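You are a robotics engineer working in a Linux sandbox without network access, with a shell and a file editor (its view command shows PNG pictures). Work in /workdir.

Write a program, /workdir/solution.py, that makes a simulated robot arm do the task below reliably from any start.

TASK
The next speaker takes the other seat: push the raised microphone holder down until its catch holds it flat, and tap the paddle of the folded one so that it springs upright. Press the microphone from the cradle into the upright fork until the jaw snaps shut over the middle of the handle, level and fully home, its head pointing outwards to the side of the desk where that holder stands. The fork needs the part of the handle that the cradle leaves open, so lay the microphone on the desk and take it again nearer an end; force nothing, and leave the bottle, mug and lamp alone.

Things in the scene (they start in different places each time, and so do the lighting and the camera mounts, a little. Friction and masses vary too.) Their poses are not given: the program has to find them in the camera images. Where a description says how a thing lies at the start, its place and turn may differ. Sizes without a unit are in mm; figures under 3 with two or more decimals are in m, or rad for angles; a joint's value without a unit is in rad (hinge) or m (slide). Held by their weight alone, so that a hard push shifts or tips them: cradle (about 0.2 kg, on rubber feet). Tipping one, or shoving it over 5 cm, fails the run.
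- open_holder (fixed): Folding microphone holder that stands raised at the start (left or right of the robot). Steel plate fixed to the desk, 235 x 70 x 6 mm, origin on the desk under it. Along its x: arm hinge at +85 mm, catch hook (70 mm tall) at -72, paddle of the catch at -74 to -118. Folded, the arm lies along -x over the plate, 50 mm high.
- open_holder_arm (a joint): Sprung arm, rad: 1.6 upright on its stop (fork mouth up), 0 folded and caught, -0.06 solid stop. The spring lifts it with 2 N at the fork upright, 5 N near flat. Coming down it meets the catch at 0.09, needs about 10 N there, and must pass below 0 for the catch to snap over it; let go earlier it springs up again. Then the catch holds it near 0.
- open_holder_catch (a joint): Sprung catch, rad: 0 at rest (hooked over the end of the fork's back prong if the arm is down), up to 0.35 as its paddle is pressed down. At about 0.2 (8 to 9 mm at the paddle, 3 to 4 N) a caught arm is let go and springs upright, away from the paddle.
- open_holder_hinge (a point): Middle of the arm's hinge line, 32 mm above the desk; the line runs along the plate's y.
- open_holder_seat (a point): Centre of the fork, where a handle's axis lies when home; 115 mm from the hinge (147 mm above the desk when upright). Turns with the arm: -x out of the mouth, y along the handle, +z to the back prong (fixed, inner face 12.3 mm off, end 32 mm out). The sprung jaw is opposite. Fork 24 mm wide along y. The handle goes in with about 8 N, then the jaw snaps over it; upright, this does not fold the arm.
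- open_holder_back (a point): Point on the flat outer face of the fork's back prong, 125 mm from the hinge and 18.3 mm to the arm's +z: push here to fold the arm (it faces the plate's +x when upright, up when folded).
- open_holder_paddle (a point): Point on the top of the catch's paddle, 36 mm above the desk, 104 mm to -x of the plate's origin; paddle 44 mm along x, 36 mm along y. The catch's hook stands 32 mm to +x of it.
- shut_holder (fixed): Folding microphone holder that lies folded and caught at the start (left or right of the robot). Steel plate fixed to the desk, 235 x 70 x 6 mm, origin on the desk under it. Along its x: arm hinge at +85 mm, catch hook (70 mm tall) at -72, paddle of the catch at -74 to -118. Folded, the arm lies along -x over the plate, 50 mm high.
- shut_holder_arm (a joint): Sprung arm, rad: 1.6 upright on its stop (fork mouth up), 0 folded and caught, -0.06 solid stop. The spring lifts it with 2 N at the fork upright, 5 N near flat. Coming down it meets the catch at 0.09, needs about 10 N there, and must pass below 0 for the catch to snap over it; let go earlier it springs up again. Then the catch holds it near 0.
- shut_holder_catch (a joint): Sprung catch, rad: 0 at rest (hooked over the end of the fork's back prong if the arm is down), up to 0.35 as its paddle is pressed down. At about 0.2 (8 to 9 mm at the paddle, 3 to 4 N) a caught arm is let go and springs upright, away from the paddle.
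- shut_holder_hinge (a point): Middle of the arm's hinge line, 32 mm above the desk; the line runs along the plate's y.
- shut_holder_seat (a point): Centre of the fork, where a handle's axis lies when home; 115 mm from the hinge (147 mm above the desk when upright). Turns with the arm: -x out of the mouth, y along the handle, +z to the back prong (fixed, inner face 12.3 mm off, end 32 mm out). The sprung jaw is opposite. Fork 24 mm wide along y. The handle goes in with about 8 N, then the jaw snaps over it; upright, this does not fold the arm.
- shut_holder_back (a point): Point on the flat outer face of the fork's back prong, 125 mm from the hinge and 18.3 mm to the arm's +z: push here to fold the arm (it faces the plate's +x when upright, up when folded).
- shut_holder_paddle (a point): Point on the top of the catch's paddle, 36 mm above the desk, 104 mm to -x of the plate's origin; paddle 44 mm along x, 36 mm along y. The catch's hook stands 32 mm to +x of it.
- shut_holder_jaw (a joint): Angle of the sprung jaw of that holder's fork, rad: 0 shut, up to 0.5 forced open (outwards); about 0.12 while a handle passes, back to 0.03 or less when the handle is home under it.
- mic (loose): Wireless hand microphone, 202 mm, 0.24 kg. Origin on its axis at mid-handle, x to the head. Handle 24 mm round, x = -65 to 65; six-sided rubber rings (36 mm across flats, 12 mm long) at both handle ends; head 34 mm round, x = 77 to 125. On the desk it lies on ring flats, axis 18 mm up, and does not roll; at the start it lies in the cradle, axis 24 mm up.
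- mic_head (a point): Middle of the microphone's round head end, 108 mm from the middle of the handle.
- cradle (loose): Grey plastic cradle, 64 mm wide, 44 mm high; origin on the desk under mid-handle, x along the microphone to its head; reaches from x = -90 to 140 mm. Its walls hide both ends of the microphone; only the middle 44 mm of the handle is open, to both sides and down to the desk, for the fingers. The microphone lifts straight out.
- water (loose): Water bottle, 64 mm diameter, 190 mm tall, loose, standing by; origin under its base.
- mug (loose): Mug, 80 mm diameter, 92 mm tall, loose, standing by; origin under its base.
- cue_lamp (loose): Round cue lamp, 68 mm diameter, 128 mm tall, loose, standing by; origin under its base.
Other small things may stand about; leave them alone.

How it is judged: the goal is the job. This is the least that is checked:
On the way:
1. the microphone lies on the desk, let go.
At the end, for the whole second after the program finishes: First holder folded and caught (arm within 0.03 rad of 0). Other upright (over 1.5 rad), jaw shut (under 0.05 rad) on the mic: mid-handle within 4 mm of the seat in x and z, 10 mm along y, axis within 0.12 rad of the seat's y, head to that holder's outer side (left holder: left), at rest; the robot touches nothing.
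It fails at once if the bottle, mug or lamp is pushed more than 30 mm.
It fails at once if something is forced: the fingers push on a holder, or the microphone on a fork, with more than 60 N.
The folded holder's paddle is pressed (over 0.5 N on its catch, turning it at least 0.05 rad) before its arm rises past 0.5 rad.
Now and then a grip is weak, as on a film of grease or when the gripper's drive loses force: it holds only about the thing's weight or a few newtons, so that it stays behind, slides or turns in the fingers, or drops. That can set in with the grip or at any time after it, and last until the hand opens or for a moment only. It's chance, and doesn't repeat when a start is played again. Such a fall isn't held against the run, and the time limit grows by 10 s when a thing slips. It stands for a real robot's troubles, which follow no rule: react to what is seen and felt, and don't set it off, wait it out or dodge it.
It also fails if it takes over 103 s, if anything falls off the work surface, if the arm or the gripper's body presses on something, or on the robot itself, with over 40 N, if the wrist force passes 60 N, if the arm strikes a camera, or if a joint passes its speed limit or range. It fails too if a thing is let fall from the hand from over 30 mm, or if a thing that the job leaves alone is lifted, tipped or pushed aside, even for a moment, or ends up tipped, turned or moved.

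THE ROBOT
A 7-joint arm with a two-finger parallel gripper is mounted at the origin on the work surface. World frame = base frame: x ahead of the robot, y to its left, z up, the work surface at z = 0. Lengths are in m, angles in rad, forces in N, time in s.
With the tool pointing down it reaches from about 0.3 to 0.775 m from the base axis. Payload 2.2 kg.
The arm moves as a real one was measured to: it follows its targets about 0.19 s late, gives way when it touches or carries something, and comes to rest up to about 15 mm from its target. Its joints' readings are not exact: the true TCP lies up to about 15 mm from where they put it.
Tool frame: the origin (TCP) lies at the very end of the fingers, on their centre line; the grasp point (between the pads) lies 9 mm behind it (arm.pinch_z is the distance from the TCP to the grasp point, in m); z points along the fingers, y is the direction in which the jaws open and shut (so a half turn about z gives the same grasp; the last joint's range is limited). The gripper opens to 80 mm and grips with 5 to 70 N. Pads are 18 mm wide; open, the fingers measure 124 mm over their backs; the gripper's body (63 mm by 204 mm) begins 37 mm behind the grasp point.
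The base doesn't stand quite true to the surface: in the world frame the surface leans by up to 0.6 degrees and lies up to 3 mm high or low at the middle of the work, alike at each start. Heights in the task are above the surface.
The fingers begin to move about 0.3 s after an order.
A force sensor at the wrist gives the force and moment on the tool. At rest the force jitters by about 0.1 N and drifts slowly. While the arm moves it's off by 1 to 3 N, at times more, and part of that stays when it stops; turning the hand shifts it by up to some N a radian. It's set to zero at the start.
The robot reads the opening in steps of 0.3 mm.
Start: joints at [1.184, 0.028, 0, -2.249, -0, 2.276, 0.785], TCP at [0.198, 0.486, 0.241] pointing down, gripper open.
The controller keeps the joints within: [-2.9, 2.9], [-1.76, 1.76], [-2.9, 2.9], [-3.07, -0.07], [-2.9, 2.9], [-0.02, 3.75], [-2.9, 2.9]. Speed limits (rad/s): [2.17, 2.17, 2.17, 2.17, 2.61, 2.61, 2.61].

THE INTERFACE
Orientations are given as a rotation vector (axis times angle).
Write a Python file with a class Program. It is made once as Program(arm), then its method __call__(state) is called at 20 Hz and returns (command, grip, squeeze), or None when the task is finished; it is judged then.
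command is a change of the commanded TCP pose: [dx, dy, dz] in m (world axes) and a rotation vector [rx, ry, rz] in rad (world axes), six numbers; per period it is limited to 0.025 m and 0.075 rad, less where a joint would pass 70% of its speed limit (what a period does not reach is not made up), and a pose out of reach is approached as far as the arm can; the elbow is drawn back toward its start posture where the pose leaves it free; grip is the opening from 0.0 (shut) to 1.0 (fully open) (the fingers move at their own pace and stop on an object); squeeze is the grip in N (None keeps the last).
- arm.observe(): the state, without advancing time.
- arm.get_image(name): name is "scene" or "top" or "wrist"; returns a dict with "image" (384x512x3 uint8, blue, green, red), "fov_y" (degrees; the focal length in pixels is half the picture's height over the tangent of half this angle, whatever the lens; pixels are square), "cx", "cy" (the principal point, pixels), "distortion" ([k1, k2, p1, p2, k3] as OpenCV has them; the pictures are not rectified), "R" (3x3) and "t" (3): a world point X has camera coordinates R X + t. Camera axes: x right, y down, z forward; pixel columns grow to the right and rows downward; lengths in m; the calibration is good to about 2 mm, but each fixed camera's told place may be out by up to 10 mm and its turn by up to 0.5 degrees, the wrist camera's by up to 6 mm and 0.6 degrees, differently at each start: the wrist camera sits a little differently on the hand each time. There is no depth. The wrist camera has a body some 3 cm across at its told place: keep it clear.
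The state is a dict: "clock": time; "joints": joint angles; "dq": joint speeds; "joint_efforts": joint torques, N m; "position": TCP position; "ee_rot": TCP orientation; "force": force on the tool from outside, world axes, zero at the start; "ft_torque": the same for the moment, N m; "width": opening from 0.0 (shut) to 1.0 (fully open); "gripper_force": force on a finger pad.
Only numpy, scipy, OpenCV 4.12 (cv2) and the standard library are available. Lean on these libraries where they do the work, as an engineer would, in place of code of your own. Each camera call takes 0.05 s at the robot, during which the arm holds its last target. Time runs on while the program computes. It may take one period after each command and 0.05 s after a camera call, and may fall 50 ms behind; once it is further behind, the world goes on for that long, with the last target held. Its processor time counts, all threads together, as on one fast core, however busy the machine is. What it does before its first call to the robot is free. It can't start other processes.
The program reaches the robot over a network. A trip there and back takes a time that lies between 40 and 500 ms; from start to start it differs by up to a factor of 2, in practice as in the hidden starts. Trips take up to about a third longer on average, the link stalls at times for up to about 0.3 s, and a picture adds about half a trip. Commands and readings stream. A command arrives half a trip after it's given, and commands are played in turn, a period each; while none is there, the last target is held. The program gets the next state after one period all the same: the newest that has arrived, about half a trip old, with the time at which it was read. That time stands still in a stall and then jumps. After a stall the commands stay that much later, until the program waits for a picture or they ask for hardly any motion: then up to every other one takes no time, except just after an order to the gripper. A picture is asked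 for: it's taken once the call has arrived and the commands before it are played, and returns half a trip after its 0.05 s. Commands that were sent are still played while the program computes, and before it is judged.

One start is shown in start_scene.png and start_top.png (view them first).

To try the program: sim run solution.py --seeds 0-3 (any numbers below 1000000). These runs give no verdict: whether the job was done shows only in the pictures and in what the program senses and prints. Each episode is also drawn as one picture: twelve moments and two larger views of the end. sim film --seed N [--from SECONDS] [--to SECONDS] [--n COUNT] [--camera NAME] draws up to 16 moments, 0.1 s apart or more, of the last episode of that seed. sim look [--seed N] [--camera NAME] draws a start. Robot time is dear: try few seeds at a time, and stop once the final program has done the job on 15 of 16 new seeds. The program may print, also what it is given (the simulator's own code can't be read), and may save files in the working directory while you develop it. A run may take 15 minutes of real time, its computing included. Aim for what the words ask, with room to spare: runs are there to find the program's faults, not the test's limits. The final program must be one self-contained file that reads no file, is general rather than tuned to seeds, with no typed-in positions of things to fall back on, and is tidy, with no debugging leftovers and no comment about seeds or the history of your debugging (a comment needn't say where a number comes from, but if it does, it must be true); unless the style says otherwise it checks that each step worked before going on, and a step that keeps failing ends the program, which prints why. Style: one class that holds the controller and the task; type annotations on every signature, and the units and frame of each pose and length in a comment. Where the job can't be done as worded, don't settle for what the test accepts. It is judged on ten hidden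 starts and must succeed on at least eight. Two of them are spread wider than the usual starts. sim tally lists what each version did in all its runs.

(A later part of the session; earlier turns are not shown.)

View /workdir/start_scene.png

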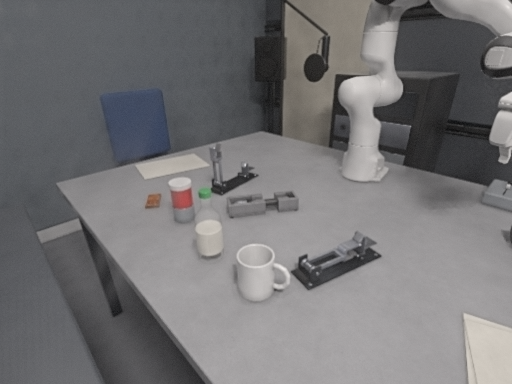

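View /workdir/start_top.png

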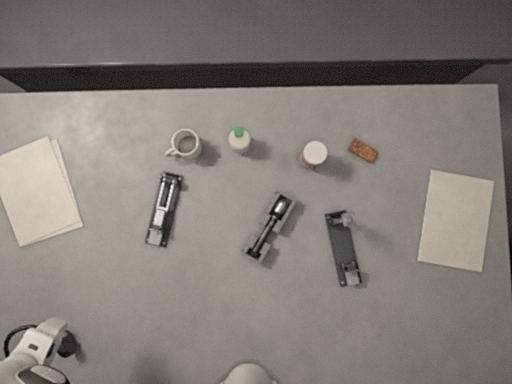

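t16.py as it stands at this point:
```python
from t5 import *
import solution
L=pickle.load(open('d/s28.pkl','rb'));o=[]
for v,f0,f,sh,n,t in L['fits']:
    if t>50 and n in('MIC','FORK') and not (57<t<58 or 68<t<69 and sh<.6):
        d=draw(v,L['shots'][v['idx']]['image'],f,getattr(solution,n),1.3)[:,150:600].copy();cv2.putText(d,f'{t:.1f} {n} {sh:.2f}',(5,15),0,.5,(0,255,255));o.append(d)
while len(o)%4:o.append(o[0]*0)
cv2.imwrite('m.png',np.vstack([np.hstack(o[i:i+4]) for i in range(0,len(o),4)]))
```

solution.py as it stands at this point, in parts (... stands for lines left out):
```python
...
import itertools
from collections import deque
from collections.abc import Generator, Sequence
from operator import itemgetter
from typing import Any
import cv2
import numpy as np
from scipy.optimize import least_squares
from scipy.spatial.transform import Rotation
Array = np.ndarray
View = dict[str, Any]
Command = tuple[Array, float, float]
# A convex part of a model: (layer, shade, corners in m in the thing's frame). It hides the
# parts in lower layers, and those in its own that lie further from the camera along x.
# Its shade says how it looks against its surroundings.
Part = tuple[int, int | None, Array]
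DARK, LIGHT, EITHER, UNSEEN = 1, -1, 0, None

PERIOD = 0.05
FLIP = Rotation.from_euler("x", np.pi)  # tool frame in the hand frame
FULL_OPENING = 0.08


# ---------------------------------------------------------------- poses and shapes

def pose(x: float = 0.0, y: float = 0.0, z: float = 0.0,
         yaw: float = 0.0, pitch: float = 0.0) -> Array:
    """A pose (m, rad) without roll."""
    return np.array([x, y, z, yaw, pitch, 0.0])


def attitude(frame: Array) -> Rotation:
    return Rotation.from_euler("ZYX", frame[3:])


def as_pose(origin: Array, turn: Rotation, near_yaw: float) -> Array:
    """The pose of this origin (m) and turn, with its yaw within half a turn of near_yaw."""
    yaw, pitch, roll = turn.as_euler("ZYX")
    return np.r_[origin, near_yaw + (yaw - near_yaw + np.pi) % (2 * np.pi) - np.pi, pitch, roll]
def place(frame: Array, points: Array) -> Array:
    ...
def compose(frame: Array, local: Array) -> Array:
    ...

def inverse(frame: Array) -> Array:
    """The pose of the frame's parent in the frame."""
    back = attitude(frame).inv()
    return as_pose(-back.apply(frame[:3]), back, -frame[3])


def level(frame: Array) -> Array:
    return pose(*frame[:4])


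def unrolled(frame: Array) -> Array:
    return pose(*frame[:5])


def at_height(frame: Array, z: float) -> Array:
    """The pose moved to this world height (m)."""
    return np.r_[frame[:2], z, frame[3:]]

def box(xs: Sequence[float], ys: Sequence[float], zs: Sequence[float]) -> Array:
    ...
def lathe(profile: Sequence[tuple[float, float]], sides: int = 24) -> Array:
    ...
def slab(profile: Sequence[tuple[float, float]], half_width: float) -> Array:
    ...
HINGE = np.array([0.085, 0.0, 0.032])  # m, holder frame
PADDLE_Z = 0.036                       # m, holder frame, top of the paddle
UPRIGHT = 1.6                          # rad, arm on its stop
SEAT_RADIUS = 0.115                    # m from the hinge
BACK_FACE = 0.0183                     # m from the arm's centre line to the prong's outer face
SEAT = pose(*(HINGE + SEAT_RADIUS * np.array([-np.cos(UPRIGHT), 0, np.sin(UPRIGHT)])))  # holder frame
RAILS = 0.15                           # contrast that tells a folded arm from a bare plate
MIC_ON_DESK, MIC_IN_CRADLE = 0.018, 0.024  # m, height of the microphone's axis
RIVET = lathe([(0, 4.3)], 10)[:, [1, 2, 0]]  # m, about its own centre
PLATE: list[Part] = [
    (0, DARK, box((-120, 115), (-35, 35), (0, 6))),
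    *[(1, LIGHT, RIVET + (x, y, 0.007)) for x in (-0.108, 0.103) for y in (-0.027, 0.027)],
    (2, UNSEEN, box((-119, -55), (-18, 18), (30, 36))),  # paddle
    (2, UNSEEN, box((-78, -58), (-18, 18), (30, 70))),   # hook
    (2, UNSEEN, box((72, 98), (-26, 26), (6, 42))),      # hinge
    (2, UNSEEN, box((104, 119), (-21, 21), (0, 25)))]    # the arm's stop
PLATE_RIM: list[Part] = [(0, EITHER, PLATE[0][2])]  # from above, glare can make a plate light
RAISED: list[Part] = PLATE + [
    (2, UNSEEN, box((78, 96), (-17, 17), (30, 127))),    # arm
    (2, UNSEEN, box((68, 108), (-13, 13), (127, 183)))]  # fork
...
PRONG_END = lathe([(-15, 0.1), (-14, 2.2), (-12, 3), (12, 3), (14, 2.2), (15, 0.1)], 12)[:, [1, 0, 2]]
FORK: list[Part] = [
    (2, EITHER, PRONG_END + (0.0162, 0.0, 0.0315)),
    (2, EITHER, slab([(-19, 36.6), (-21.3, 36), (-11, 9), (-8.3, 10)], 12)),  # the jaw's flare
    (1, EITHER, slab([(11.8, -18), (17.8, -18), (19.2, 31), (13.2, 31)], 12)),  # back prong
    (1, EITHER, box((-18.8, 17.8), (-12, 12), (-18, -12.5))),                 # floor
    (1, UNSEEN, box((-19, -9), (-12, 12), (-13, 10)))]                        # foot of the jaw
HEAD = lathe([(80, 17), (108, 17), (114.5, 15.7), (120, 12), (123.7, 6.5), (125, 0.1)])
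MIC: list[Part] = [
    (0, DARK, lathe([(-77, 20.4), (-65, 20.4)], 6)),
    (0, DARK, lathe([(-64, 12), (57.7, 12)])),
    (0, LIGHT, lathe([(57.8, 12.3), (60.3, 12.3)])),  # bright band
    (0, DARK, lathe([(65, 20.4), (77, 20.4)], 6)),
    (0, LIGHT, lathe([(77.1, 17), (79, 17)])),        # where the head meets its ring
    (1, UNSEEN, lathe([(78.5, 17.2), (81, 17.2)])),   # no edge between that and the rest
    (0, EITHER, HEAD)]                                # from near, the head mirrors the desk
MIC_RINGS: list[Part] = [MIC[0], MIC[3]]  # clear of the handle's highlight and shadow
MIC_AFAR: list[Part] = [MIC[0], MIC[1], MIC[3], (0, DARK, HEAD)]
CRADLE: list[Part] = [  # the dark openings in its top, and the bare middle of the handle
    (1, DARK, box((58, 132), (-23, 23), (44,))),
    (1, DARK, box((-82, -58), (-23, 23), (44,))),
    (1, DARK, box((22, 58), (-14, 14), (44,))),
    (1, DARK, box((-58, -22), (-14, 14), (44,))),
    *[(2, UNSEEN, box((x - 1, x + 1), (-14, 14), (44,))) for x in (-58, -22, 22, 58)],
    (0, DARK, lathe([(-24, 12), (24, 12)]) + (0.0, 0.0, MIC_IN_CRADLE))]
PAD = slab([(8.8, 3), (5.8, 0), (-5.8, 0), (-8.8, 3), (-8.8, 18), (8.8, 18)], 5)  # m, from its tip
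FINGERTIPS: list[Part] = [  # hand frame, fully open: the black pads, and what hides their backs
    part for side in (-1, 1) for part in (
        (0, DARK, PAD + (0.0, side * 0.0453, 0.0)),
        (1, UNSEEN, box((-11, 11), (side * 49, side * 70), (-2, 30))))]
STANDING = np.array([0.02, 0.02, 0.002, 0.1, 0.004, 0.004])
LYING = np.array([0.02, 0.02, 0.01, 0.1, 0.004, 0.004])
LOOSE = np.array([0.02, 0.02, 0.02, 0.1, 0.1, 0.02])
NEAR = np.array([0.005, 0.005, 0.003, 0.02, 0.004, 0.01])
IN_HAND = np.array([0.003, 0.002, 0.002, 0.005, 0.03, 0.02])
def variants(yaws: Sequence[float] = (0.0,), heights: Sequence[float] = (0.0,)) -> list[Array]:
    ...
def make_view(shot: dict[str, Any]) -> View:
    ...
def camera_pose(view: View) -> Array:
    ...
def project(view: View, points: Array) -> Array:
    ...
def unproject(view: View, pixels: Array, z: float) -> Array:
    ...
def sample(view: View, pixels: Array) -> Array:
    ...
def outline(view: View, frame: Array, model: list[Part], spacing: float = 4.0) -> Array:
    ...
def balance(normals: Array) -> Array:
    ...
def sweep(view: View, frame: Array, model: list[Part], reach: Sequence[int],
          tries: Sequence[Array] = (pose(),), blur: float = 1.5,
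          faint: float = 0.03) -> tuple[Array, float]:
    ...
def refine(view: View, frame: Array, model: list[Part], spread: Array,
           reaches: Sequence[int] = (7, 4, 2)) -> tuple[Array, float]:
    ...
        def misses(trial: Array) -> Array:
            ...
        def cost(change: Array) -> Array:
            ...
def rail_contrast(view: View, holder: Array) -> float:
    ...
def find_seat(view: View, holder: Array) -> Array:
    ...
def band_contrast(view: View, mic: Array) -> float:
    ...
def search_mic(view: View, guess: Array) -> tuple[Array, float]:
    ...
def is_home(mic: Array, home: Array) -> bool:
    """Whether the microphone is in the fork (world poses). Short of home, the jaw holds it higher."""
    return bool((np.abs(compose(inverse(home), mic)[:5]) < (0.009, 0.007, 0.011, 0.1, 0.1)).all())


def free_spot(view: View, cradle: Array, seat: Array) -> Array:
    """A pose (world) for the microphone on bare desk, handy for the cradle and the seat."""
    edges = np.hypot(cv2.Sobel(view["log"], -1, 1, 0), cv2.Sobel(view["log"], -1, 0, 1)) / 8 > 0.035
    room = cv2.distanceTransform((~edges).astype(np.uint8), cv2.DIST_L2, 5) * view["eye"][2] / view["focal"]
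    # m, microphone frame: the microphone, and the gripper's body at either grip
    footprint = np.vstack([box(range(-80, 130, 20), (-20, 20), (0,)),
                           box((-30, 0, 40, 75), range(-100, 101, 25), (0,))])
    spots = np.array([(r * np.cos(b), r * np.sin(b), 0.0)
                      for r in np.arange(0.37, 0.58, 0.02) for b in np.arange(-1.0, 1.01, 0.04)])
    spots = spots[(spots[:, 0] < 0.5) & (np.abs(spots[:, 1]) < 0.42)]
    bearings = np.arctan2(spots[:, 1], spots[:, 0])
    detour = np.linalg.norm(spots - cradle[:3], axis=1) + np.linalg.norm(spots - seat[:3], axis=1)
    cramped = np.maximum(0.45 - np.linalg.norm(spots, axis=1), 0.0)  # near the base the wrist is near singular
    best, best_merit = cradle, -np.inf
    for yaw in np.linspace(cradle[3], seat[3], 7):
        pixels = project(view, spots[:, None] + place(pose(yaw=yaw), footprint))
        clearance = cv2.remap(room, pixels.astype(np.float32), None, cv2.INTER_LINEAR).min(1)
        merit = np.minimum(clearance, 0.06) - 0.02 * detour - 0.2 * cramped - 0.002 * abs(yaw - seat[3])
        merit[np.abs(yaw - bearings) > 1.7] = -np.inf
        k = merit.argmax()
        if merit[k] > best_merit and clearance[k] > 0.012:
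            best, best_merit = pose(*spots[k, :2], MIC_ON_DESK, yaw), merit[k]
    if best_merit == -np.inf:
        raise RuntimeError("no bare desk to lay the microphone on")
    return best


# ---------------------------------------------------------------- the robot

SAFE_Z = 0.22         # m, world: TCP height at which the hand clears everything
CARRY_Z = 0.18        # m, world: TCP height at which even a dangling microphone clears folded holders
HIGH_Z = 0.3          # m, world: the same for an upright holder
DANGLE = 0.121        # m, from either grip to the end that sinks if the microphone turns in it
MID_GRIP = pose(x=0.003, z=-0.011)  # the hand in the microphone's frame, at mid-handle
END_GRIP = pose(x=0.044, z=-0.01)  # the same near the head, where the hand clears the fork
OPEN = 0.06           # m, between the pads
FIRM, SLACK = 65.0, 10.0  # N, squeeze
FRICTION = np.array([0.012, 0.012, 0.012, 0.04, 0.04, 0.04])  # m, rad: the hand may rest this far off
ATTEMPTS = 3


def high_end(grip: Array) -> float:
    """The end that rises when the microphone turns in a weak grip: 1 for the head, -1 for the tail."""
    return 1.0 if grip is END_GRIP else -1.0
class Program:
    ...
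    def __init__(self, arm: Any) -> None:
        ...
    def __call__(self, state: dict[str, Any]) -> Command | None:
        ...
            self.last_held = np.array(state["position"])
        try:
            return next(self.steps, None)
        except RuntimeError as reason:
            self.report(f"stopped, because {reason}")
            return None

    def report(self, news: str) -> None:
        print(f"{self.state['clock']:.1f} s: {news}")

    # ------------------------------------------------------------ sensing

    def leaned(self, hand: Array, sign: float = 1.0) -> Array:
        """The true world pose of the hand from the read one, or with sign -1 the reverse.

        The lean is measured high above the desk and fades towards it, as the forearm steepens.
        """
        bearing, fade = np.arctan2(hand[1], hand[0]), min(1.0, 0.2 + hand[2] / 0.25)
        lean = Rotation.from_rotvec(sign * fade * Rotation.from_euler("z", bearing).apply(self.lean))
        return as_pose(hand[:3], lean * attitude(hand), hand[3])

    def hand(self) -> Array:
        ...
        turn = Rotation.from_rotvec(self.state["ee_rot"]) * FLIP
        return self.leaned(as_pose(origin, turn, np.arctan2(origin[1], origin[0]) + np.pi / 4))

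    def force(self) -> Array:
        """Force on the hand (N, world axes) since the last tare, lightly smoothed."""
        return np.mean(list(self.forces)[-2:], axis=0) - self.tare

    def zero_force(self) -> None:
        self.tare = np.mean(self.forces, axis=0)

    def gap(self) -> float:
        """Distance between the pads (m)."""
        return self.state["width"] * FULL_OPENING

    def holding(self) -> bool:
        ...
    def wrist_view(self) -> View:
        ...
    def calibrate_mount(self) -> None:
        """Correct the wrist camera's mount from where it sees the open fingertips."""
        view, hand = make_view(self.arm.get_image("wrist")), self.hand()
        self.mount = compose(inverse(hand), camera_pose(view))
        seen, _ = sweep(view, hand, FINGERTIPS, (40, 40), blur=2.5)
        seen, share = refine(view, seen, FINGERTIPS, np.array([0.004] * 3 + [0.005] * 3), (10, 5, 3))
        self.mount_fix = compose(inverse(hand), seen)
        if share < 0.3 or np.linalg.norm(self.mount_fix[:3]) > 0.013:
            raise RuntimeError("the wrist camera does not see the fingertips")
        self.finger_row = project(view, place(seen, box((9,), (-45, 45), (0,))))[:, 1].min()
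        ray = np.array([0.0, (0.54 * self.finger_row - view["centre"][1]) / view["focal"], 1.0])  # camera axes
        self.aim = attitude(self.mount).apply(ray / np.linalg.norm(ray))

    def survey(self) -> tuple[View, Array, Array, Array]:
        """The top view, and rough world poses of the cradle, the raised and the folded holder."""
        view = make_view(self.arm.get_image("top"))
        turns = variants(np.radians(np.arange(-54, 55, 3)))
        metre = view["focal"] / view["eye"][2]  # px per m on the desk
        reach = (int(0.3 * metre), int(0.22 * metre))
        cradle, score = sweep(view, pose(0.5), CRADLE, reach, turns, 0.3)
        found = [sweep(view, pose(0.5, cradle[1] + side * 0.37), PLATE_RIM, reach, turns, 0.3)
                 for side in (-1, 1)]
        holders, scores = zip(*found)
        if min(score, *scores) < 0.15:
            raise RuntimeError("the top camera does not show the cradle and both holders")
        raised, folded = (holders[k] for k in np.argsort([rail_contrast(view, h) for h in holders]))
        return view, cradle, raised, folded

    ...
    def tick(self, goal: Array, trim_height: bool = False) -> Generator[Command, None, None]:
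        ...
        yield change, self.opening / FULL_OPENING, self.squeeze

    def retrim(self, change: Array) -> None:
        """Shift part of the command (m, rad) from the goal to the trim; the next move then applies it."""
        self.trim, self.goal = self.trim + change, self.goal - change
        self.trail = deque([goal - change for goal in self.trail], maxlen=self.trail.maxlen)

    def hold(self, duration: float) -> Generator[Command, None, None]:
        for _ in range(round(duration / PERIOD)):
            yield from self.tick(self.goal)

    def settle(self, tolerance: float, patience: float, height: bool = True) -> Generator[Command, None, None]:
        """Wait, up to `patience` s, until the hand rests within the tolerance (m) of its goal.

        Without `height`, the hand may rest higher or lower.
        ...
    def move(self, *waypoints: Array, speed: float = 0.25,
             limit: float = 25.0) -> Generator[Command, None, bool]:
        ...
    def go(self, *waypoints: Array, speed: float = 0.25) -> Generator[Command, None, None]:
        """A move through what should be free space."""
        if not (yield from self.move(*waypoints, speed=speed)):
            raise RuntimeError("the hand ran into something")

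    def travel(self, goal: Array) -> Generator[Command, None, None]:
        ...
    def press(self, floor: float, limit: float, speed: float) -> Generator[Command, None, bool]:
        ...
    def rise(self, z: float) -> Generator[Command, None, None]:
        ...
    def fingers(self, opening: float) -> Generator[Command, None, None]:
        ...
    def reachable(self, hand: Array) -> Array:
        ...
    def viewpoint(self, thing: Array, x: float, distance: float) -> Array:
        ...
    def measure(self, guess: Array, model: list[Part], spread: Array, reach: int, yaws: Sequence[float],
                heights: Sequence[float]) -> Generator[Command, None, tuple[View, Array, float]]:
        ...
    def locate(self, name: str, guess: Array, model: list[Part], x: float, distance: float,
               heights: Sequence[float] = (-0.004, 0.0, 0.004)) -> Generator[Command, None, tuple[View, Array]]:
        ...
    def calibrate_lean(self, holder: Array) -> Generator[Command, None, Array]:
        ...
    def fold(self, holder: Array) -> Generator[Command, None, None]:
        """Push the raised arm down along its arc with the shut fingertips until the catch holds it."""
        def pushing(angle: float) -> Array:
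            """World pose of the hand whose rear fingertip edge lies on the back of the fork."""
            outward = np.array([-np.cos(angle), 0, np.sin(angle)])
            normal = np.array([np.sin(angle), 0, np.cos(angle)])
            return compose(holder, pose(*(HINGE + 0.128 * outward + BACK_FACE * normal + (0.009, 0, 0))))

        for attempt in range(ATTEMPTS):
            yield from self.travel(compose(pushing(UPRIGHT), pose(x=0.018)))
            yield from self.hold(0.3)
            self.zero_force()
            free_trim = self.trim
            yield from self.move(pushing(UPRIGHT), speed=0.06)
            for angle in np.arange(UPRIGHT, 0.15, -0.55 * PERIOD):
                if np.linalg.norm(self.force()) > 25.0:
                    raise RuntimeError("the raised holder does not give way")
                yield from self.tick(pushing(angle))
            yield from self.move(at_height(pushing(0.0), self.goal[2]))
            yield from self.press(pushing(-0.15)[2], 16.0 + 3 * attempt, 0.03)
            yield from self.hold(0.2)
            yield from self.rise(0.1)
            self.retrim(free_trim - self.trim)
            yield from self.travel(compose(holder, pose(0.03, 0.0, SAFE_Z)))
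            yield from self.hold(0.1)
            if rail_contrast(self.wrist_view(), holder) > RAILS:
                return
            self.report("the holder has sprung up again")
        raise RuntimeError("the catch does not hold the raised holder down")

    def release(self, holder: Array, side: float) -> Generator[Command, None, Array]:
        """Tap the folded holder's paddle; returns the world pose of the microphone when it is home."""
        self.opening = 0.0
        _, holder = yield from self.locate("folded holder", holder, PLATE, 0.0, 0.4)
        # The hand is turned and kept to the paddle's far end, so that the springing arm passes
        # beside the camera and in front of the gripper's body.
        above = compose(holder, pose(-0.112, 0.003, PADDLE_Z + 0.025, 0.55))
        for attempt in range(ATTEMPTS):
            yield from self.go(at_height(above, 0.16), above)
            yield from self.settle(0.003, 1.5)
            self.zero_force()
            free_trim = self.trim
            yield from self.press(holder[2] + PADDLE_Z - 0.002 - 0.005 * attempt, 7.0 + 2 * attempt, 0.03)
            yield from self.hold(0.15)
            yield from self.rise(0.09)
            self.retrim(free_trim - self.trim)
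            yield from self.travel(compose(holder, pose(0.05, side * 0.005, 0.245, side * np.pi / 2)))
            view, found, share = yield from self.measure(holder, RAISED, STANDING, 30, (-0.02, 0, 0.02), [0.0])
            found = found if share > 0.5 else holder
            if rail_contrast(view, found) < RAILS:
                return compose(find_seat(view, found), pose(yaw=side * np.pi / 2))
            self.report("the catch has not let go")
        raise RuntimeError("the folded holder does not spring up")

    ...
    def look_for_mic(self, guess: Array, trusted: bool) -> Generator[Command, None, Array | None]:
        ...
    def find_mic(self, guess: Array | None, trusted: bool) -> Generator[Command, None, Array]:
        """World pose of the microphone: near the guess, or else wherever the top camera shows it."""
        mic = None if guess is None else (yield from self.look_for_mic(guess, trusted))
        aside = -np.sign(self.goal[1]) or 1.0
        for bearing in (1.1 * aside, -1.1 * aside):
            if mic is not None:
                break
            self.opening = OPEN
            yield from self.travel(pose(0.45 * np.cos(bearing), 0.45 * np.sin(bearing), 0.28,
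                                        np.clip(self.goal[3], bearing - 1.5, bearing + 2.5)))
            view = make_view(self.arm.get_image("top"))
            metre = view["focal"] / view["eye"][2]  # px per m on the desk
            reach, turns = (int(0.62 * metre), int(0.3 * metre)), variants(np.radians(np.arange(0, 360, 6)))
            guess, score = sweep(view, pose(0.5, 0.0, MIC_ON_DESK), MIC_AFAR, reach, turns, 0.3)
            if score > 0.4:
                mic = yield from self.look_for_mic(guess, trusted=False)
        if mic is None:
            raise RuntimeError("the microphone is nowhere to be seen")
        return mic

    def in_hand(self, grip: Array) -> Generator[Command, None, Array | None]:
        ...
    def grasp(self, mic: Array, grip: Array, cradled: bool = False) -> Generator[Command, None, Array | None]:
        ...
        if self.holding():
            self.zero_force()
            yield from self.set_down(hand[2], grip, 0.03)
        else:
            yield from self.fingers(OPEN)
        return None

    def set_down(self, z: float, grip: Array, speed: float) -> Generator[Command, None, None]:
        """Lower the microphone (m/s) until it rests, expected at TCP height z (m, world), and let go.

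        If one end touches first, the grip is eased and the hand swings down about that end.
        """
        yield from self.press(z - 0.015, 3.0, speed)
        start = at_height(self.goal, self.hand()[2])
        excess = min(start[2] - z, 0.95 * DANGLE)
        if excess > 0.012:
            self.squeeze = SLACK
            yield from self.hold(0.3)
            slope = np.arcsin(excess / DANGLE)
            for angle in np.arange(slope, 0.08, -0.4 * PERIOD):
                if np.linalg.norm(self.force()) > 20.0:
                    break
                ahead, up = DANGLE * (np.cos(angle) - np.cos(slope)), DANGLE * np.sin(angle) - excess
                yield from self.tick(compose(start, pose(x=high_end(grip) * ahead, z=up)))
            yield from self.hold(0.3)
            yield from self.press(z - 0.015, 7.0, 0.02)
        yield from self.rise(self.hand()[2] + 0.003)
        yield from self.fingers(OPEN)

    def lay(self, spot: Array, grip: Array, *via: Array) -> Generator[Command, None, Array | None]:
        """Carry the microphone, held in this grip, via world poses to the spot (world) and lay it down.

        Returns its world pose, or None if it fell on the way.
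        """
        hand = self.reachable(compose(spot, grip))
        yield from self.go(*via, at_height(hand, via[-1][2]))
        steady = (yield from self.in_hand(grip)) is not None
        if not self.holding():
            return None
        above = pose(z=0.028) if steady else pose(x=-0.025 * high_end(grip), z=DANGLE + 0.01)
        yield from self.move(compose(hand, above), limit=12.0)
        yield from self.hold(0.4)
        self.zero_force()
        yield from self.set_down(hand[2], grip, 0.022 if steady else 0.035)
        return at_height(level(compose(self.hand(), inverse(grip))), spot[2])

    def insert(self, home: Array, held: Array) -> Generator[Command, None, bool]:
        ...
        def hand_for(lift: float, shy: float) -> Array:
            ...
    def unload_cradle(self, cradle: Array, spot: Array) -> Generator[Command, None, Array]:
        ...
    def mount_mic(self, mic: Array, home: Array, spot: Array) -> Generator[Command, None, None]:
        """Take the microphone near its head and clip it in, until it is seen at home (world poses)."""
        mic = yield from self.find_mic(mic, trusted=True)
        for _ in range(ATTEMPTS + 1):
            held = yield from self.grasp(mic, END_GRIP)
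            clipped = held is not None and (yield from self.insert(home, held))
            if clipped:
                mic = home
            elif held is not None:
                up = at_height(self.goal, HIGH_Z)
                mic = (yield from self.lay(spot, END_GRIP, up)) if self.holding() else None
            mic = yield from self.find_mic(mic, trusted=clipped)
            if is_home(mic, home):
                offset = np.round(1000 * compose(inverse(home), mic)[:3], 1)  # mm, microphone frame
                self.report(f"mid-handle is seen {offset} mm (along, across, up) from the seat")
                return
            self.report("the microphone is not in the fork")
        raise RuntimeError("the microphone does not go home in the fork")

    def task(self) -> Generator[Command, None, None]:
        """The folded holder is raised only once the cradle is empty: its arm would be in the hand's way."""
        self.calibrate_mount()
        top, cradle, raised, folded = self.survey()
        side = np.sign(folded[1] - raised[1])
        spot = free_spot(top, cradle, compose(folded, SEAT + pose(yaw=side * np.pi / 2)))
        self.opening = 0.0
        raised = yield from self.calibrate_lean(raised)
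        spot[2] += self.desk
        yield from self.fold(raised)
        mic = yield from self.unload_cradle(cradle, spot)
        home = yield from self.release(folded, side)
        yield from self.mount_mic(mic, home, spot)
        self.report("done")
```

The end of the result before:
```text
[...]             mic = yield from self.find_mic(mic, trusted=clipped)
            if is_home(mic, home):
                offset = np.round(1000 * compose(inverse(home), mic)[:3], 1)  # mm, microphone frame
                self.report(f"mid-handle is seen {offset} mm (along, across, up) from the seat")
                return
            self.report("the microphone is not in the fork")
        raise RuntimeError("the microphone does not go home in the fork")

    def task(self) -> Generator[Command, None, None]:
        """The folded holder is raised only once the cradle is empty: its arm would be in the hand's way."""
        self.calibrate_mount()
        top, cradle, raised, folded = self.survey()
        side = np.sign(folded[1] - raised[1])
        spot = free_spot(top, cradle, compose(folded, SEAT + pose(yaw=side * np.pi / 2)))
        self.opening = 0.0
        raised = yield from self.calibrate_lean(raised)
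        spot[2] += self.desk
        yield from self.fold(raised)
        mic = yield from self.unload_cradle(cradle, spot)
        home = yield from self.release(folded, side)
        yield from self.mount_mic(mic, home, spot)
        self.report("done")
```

```bash
cd /workdir && python3 - <<'P'
s=open('solution.py').read()
def rep(a,b):
    global s
    assert s.count(a)==1,(a,s.count(a))
    s=s.replace(a,b)
rep('''SAFE_Z = 0.22         # m, world: TCP height at which the hand clears everything
CARRY_Z = 0.18        # m, world: TCP height at which even a dangling microphone clears folded holders
HIGH_Z = 0.3          # m, world: the same for an upright holder
DANGLE = 0.121        # m, from either grip to the end that sinks if the microphone turns in it
MID_GRIP = pose(x=0.003, z=-0.011)  # the hand in the microphone's frame, at mid-handle
END_GRIP = pose(x=0.044, z=-0.01)  # the same near the head, where the hand clears the fork
OPEN = 0.06           # m, between the pads
FIRM, SLACK = 65.0, 10.0  # N, squeeze
''','''SAFE_Z = 0.22   # m, world: TCP height at which the hand clears everything
CARRY_Z = 0.18  # m, world: TCP height at which even a dangling microphone clears folded holders
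HIGH_Z = 0.3    # m, world: the same for an upright holder
DANGLE = 0.121  # m, from either grip to the end that sinks if the microphone turns in it
OPEN = 0.06     # m, between the pads
FIRM, SLACK = 65.0, 10.0            # N, squeeze
MID_GRIP = pose(x=0.003, z=-0.011)  # m, microphone frame: the hand at mid-handle
END_GRIP = pose(x=0.044, z=-0.010)  # m, microphone frame: the hand near the head, clear of the fork
''')
rep("PERIOD = 0.05\n","PERIOD = 0.05  # s\n")
rep("FULL_OPENING = 0.08\n","FULL_OPENING = 0.08  # m, between the pads\n")
rep("The lean is measured high above the desk and fades towards it, as the forearm steepens.","The lean is measured high above the desk, and is faded out towards it.")
rep('''    def report(self, news: str) -> None:
''','''    def report(self, news: str) -> None:
        """Print a line with the time."""
''')
rep('''    def zero_force(self) -> None:
''','''    def zero_force(self) -> None:
        """Count forces from their recent mean."""
''')
rep('''    def hold(self, duration: float) -> Generator[Command, None, None]:
''','''    def hold(self, duration: float) -> Generator[Command, None, None]:
        """Keep the goal for a duration (s)."""
''')
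rep('''def attitude(frame: Array) -> Rotation:
''','''def attitude(frame: Array) -> Rotation:
    """The turn of a pose."""
''')
rep('''def level(frame: Array) -> Array:
''','''def level(frame: Array) -> Array:
    """The pose without its pitch and roll."""
''')
rep('''def unrolled(frame: Array) -> Array:
''','''def unrolled(frame: Array) -> Array:
    """The pose without its roll."""
''')
rep('''        reach = (int(0.3 * metre), int(0.22 * metre))
''','''        # Search windows (m, world): ahead of the robot for the cradle, to either side of it for a holder.
        reach = (int(0.3 * metre), int(0.22 * metre))
''')
rep('''        self.finger_row = project(view, place(seen, box((9,), (-45, 45), (0,))))[:, 1].min()
''','''        corners = box((9,), (-45, 45), (0,))  # hand frame: the fingertips' corners nearest the camera
        self.finger_row = project(view, place(seen, corners))[:, 1].min()
''')
rep('''        """A move through what should be free space."""''','''        """Move through world poses at a mean speed (m/s), where there should be free space."""''')
rep('''        """Push the raised arm down along its arc with the shut fingertips until the catch holds it."""
''','''        """Push the raised arm down along its arc with the shut fingertips until the catch holds it.

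        holder is a world pose; the offsets below are in m, in its frame.
        """
''')
rep('''lies on the back of the fork."""''','''is on the fork's back at this angle (rad)."""''')
rep('''        """Tap the folded holder's paddle; returns the world pose of the microphone when it is home."""
''','''        """Tap the folded holder's paddle; returns the world pose of the microphone when it is home.

        holder is a world pose; the offsets below are in m, in its frame. side is 1 left, -1 right.
        """
''')
rep('''            yield from self.travel(pose(0.45 * np.cos(bearing)''','''            # The hand steps aside (m, world), out of the top camera's way.
            yield from self.travel(pose(0.45 * np.cos(bearing)''')
rep('''        above = pose(z=0.028) if steady else pose(x=-0.025 * high_end(grip), z=DANGLE + 0.01)
''','''        # m, hand frame: a dangling microphone needs room below, and to swing down
        above = pose(z=0.028) if steady else pose(x=-0.025 * high_end(grip), z=DANGLE + 0.01)
''')
rep('''    def set_down(self, z: float, grip: Array, speed: float) -> Generator[Command, None, None]:''','''    def set_down(self, z: float, grip: Array, speed: float) -> Generator[Command, None, bool]:''')
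rep('''swings down about that end.
        """
        yield from self.press(z - 0.015, 3.0, speed)
''','''swings down about that end.
        Returns whether it was still in the fingers when it touched.
        """
        landed = (yield from self.press(z - 0.015, 3.0, speed)) and self.holding()
''')
rep('''        yield from self.rise(self.hand()[2] + 0.003)
        yield from self.fingers(OPEN)
''','''        yield from self.rise(self.hand()[2] + 0.003)
        yield from self.fingers(OPEN)
        return landed
''')
rep('''        yield from self.set_down(hand[2], grip, 0.022 if steady else 0.035)
        return at_height(level(compose(self.hand(), inverse(grip))), spot[2])
''','''        landed = yield from self.set_down(hand[2], grip, 0.022 if steady else 0.035)
        return at_height(level(compose(self.hand(), inverse(grip))), spot[2]) if landed else None
''')
rep('''            elif held is not None:
                up = at_height(self.goal, HIGH_Z)
                mic = (yield from self.lay(spot, END_GRIP, up)) if self.holding() else None
''','''            elif held is not None and self.holding():
                mic = yield from self.lay(spot, END_GRIP, at_height(self.goal, HIGH_Z))
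            elif held is not None:  # dropped, perhaps into the fork
                mic = home if np.linalg.norm(self.last_held[:2] - home[:2]) < 0.06 else None
''')
rep('''    """Whether the microphone is in the fork (world poses). Short of home, the jaw holds it higher."""
    return bool((np.abs(compose(inverse(home), mic)[:5]) < (0.009, 0.007, 0.011, 0.1, 0.1)).all())
''','''    """Whether the microphone is in the fork (world poses). Short of home, the jaw holds it higher."""
    allowed = (0.009, 0.007, 0.011, 0.1, 0.1)  # m and rad, microphone frame
    return bool((np.abs(compose(inverse(home), mic)[:5]) < allowed).all())
''')
rep('''    spots = np.array([(r * np.cos(b), r * np.sin(b), 0.0)
''','''    spots = np.array([(r * np.cos(b), r * np.sin(b), 0.0)  # m, world: within easy reach
''')
rep('''    room = cv2.distanceTransform((~edges).astype(np.uint8), cv2.DIST_L2, 5) * view["eye"][2] / view["focal"]
''','''    metre = view["focal"] / view["eye"][2]  # px per m on the desk
    room = cv2.distanceTransform((~edges).astype(np.uint8), cv2.DIST_L2, 5) / metre
''')
rep("  # near the base the wrist is near singular","  # m: there the wrist is near singular")
rep('''        """The folded holder is raised only once the cradle is empty: its arm would be in the hand's way."""''','''        """The job. The folded holder is raised once the cradle is empty: upright, it can be in the way."""''')
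open('solution.py','w').write(s)
P
awk 'length>112{print FNR": "length}' solution.py; python3 -c "import solution"; sim run solution.py --seeds 200-203
```

```text
seed 200: ran (61.91 s, 1.53 s of it while the program computed)
  peaks (forces smoothed over 0.04 s; joint_speed as a share of its limit): {'wrist_N': 24.11, 'joint_speed': 0.66}
  printed:
    60.3 s: mid-handle is seen [-0.  -0.9  1.8] mm (along, across, up) from the seat
    60.3 s: done
seed 201: ran (64.14 s, 1.39 s of it while the program computed)
  peaks (forces smoothed over 0.04 s; joint_speed as a share of its limit): {'wrist_N': 29.06, 'joint_speed': 0.56}
  printed:
    62.4 s: mid-handle is seen [ 0.3 -0.9  2.9] mm (along, across, up) from the seat
    62.4 s: done
seed 202: ran (73.15 s, 1.65 s of it while the program computed)
  peaks (forces smoothed over 0.04 s; joint_speed as a share of its limit): {'wrist_N': 25.49, 'joint_speed': 0.56}
  printed:
    24.3 s: the handle is no longer between the pads
    24.3 s: the microphone did not reach its place on the desk
    71.5 s: mid-handle is seen [-1.6  0.1  4.5] mm (along, across, up) from the seat
    71.5 s: done
seed 203: ran (64.63 s, 1.68 s of it while the program computed)
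  peaks (forces smoothed over 0.04 s; joint_speed as a share of its limit): {'wrist_N': 24.98, 'joint_speed': 0.59}
  printed:
    63.0 s: mid-handle is seen [-0.2 -1.5  2.9] mm (along, across, up) from the seat
    63.0 s: done
seed 200 drawn, picture: /workdir/pics/film_28_200.png
seed 201 drawn, picture: /workdir/pics/film_28_201.png
seed 202 drawn, picture: /workdir/pics/film_28_202.png
seed 203 drawn, picture: /workdir/pics/film_28_203.png
4 run
```

```bash
cd /workdir && cat > ends.py <<'P'
import sys,glob,cv2,numpy as np,os
o=[]
for s in sys.argv[1:]:
    f=max(glob.glob(f'pics/film_*_{s}.png'),key=os.path.getmtime);i=cv2.imread(f)
    e=np.hstack([i[675:,150:480],i[675:,600:],cv2.resize(i[450+60:675-15,900+60:1200-30],(630,450),interpolation=cv2.INTER_CUBIC)]);cv2.putText(e,s,(5,60),0,1,(0,255,255),2);o.append(e)
cv2.imwrite('m.png',np.vstack(o))
P
python3 ends.py 200 201 202 203; sim film --seed 202 --from 19 --to 26.5 --n 16 --camera wrist; sim tally | tail -2
```

View /workdir/m.png

```text
picture: /workdir/pics/part_1_202.png
version 16, dev.py: 1 runs, on seeds 28; peak wrist force 26 N, highest fall 0 mm, largest shift of a thing to be left alone 0 mm
version 17, solution.py as it stands: 4 runs, on seeds 200-203; peak wrist force 29 N, highest fall 0 mm, largest shift of a thing to be left alone 2 mm
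```

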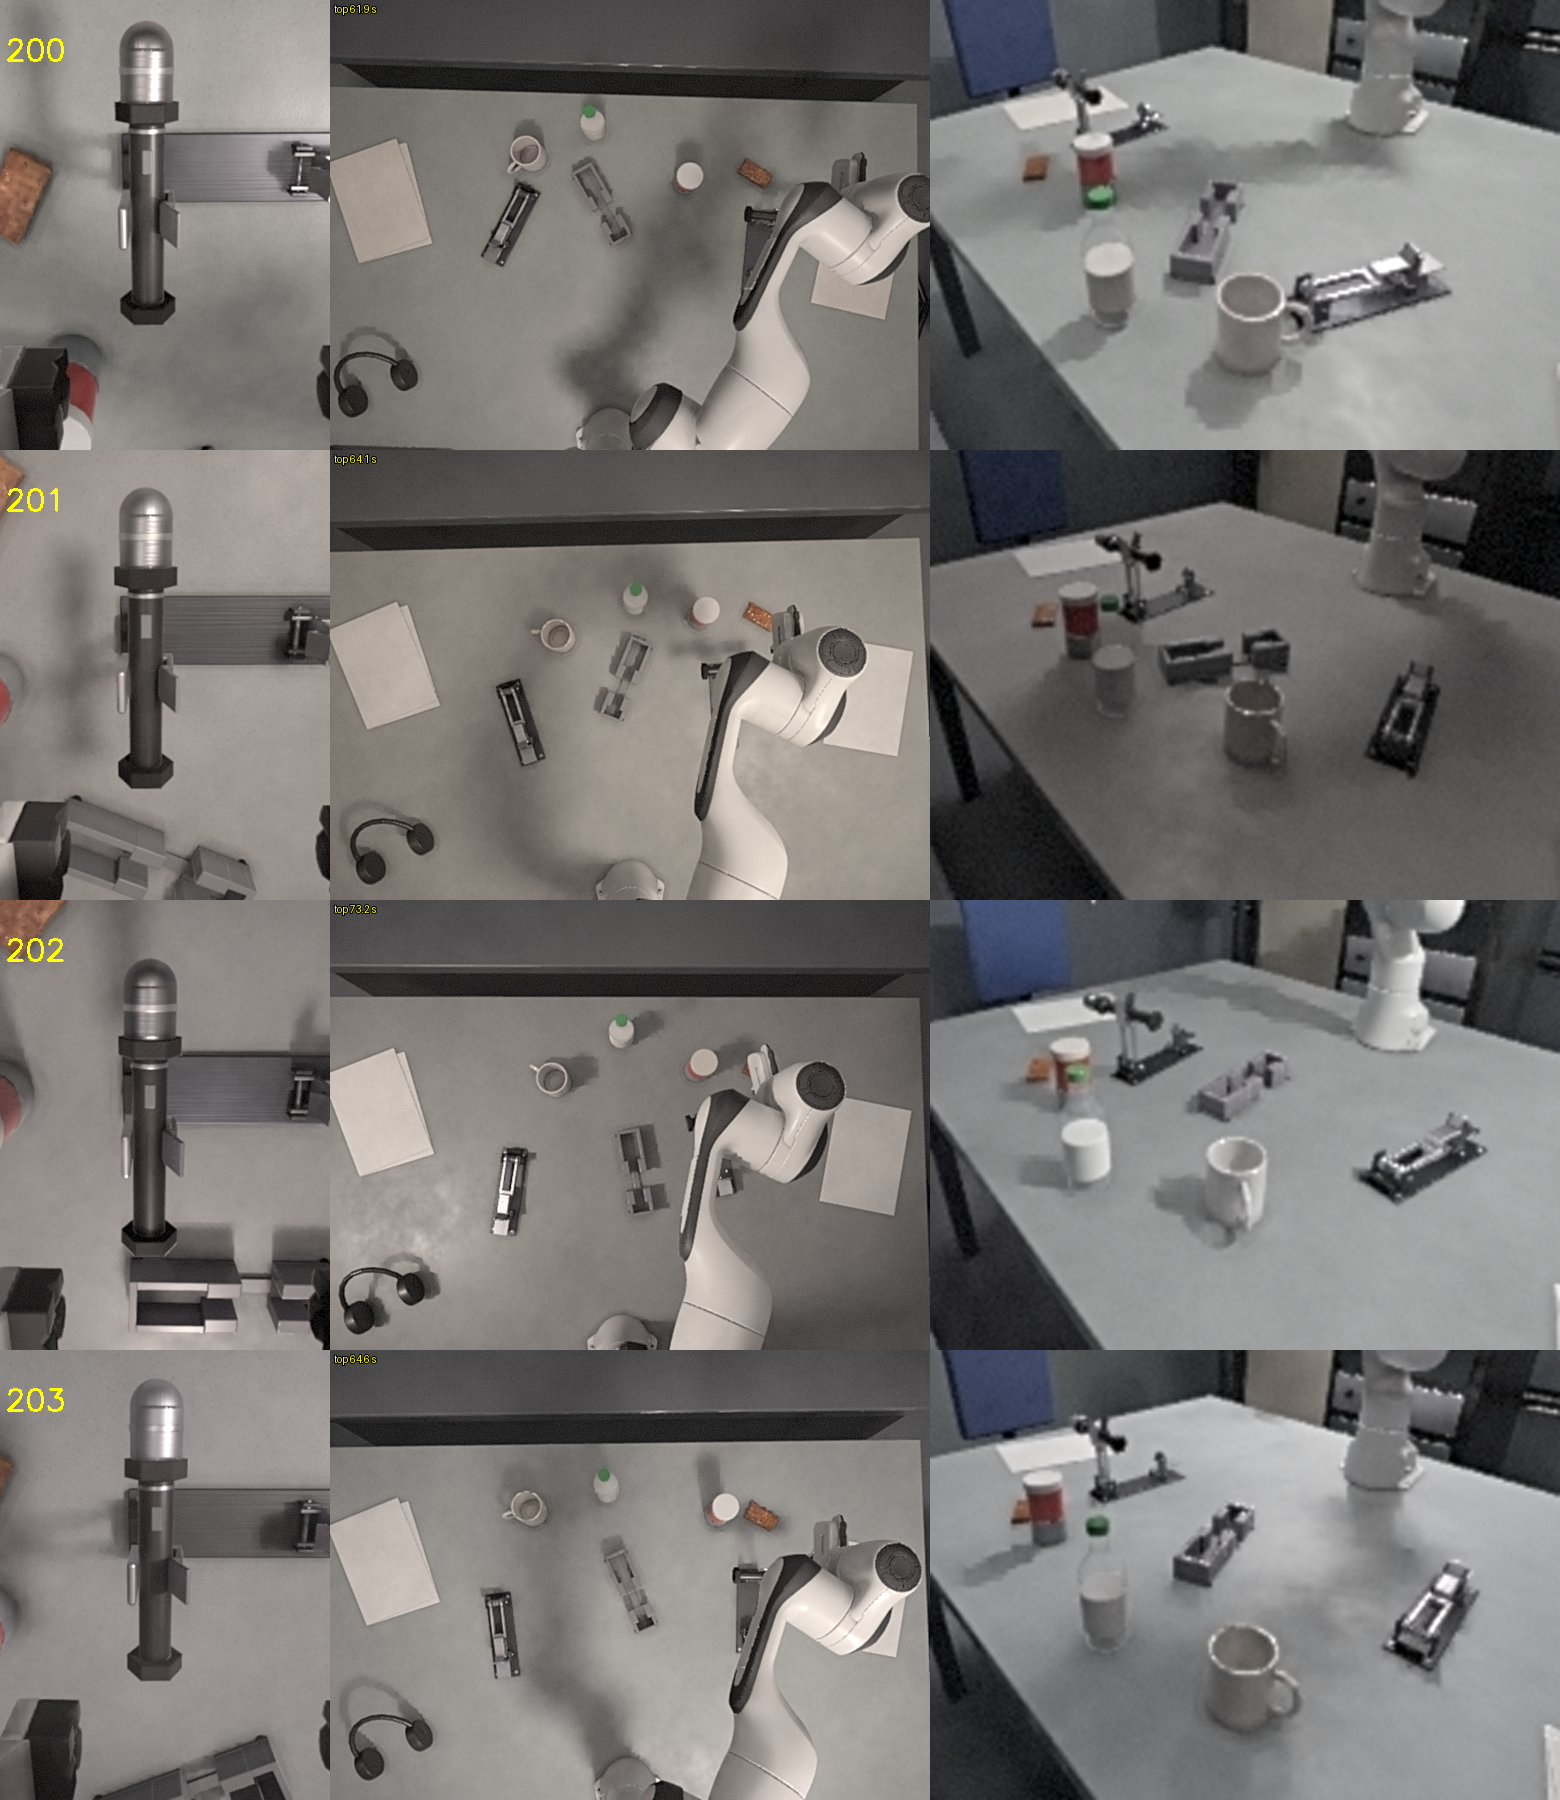

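View /workdir/pics/part_1_202.png

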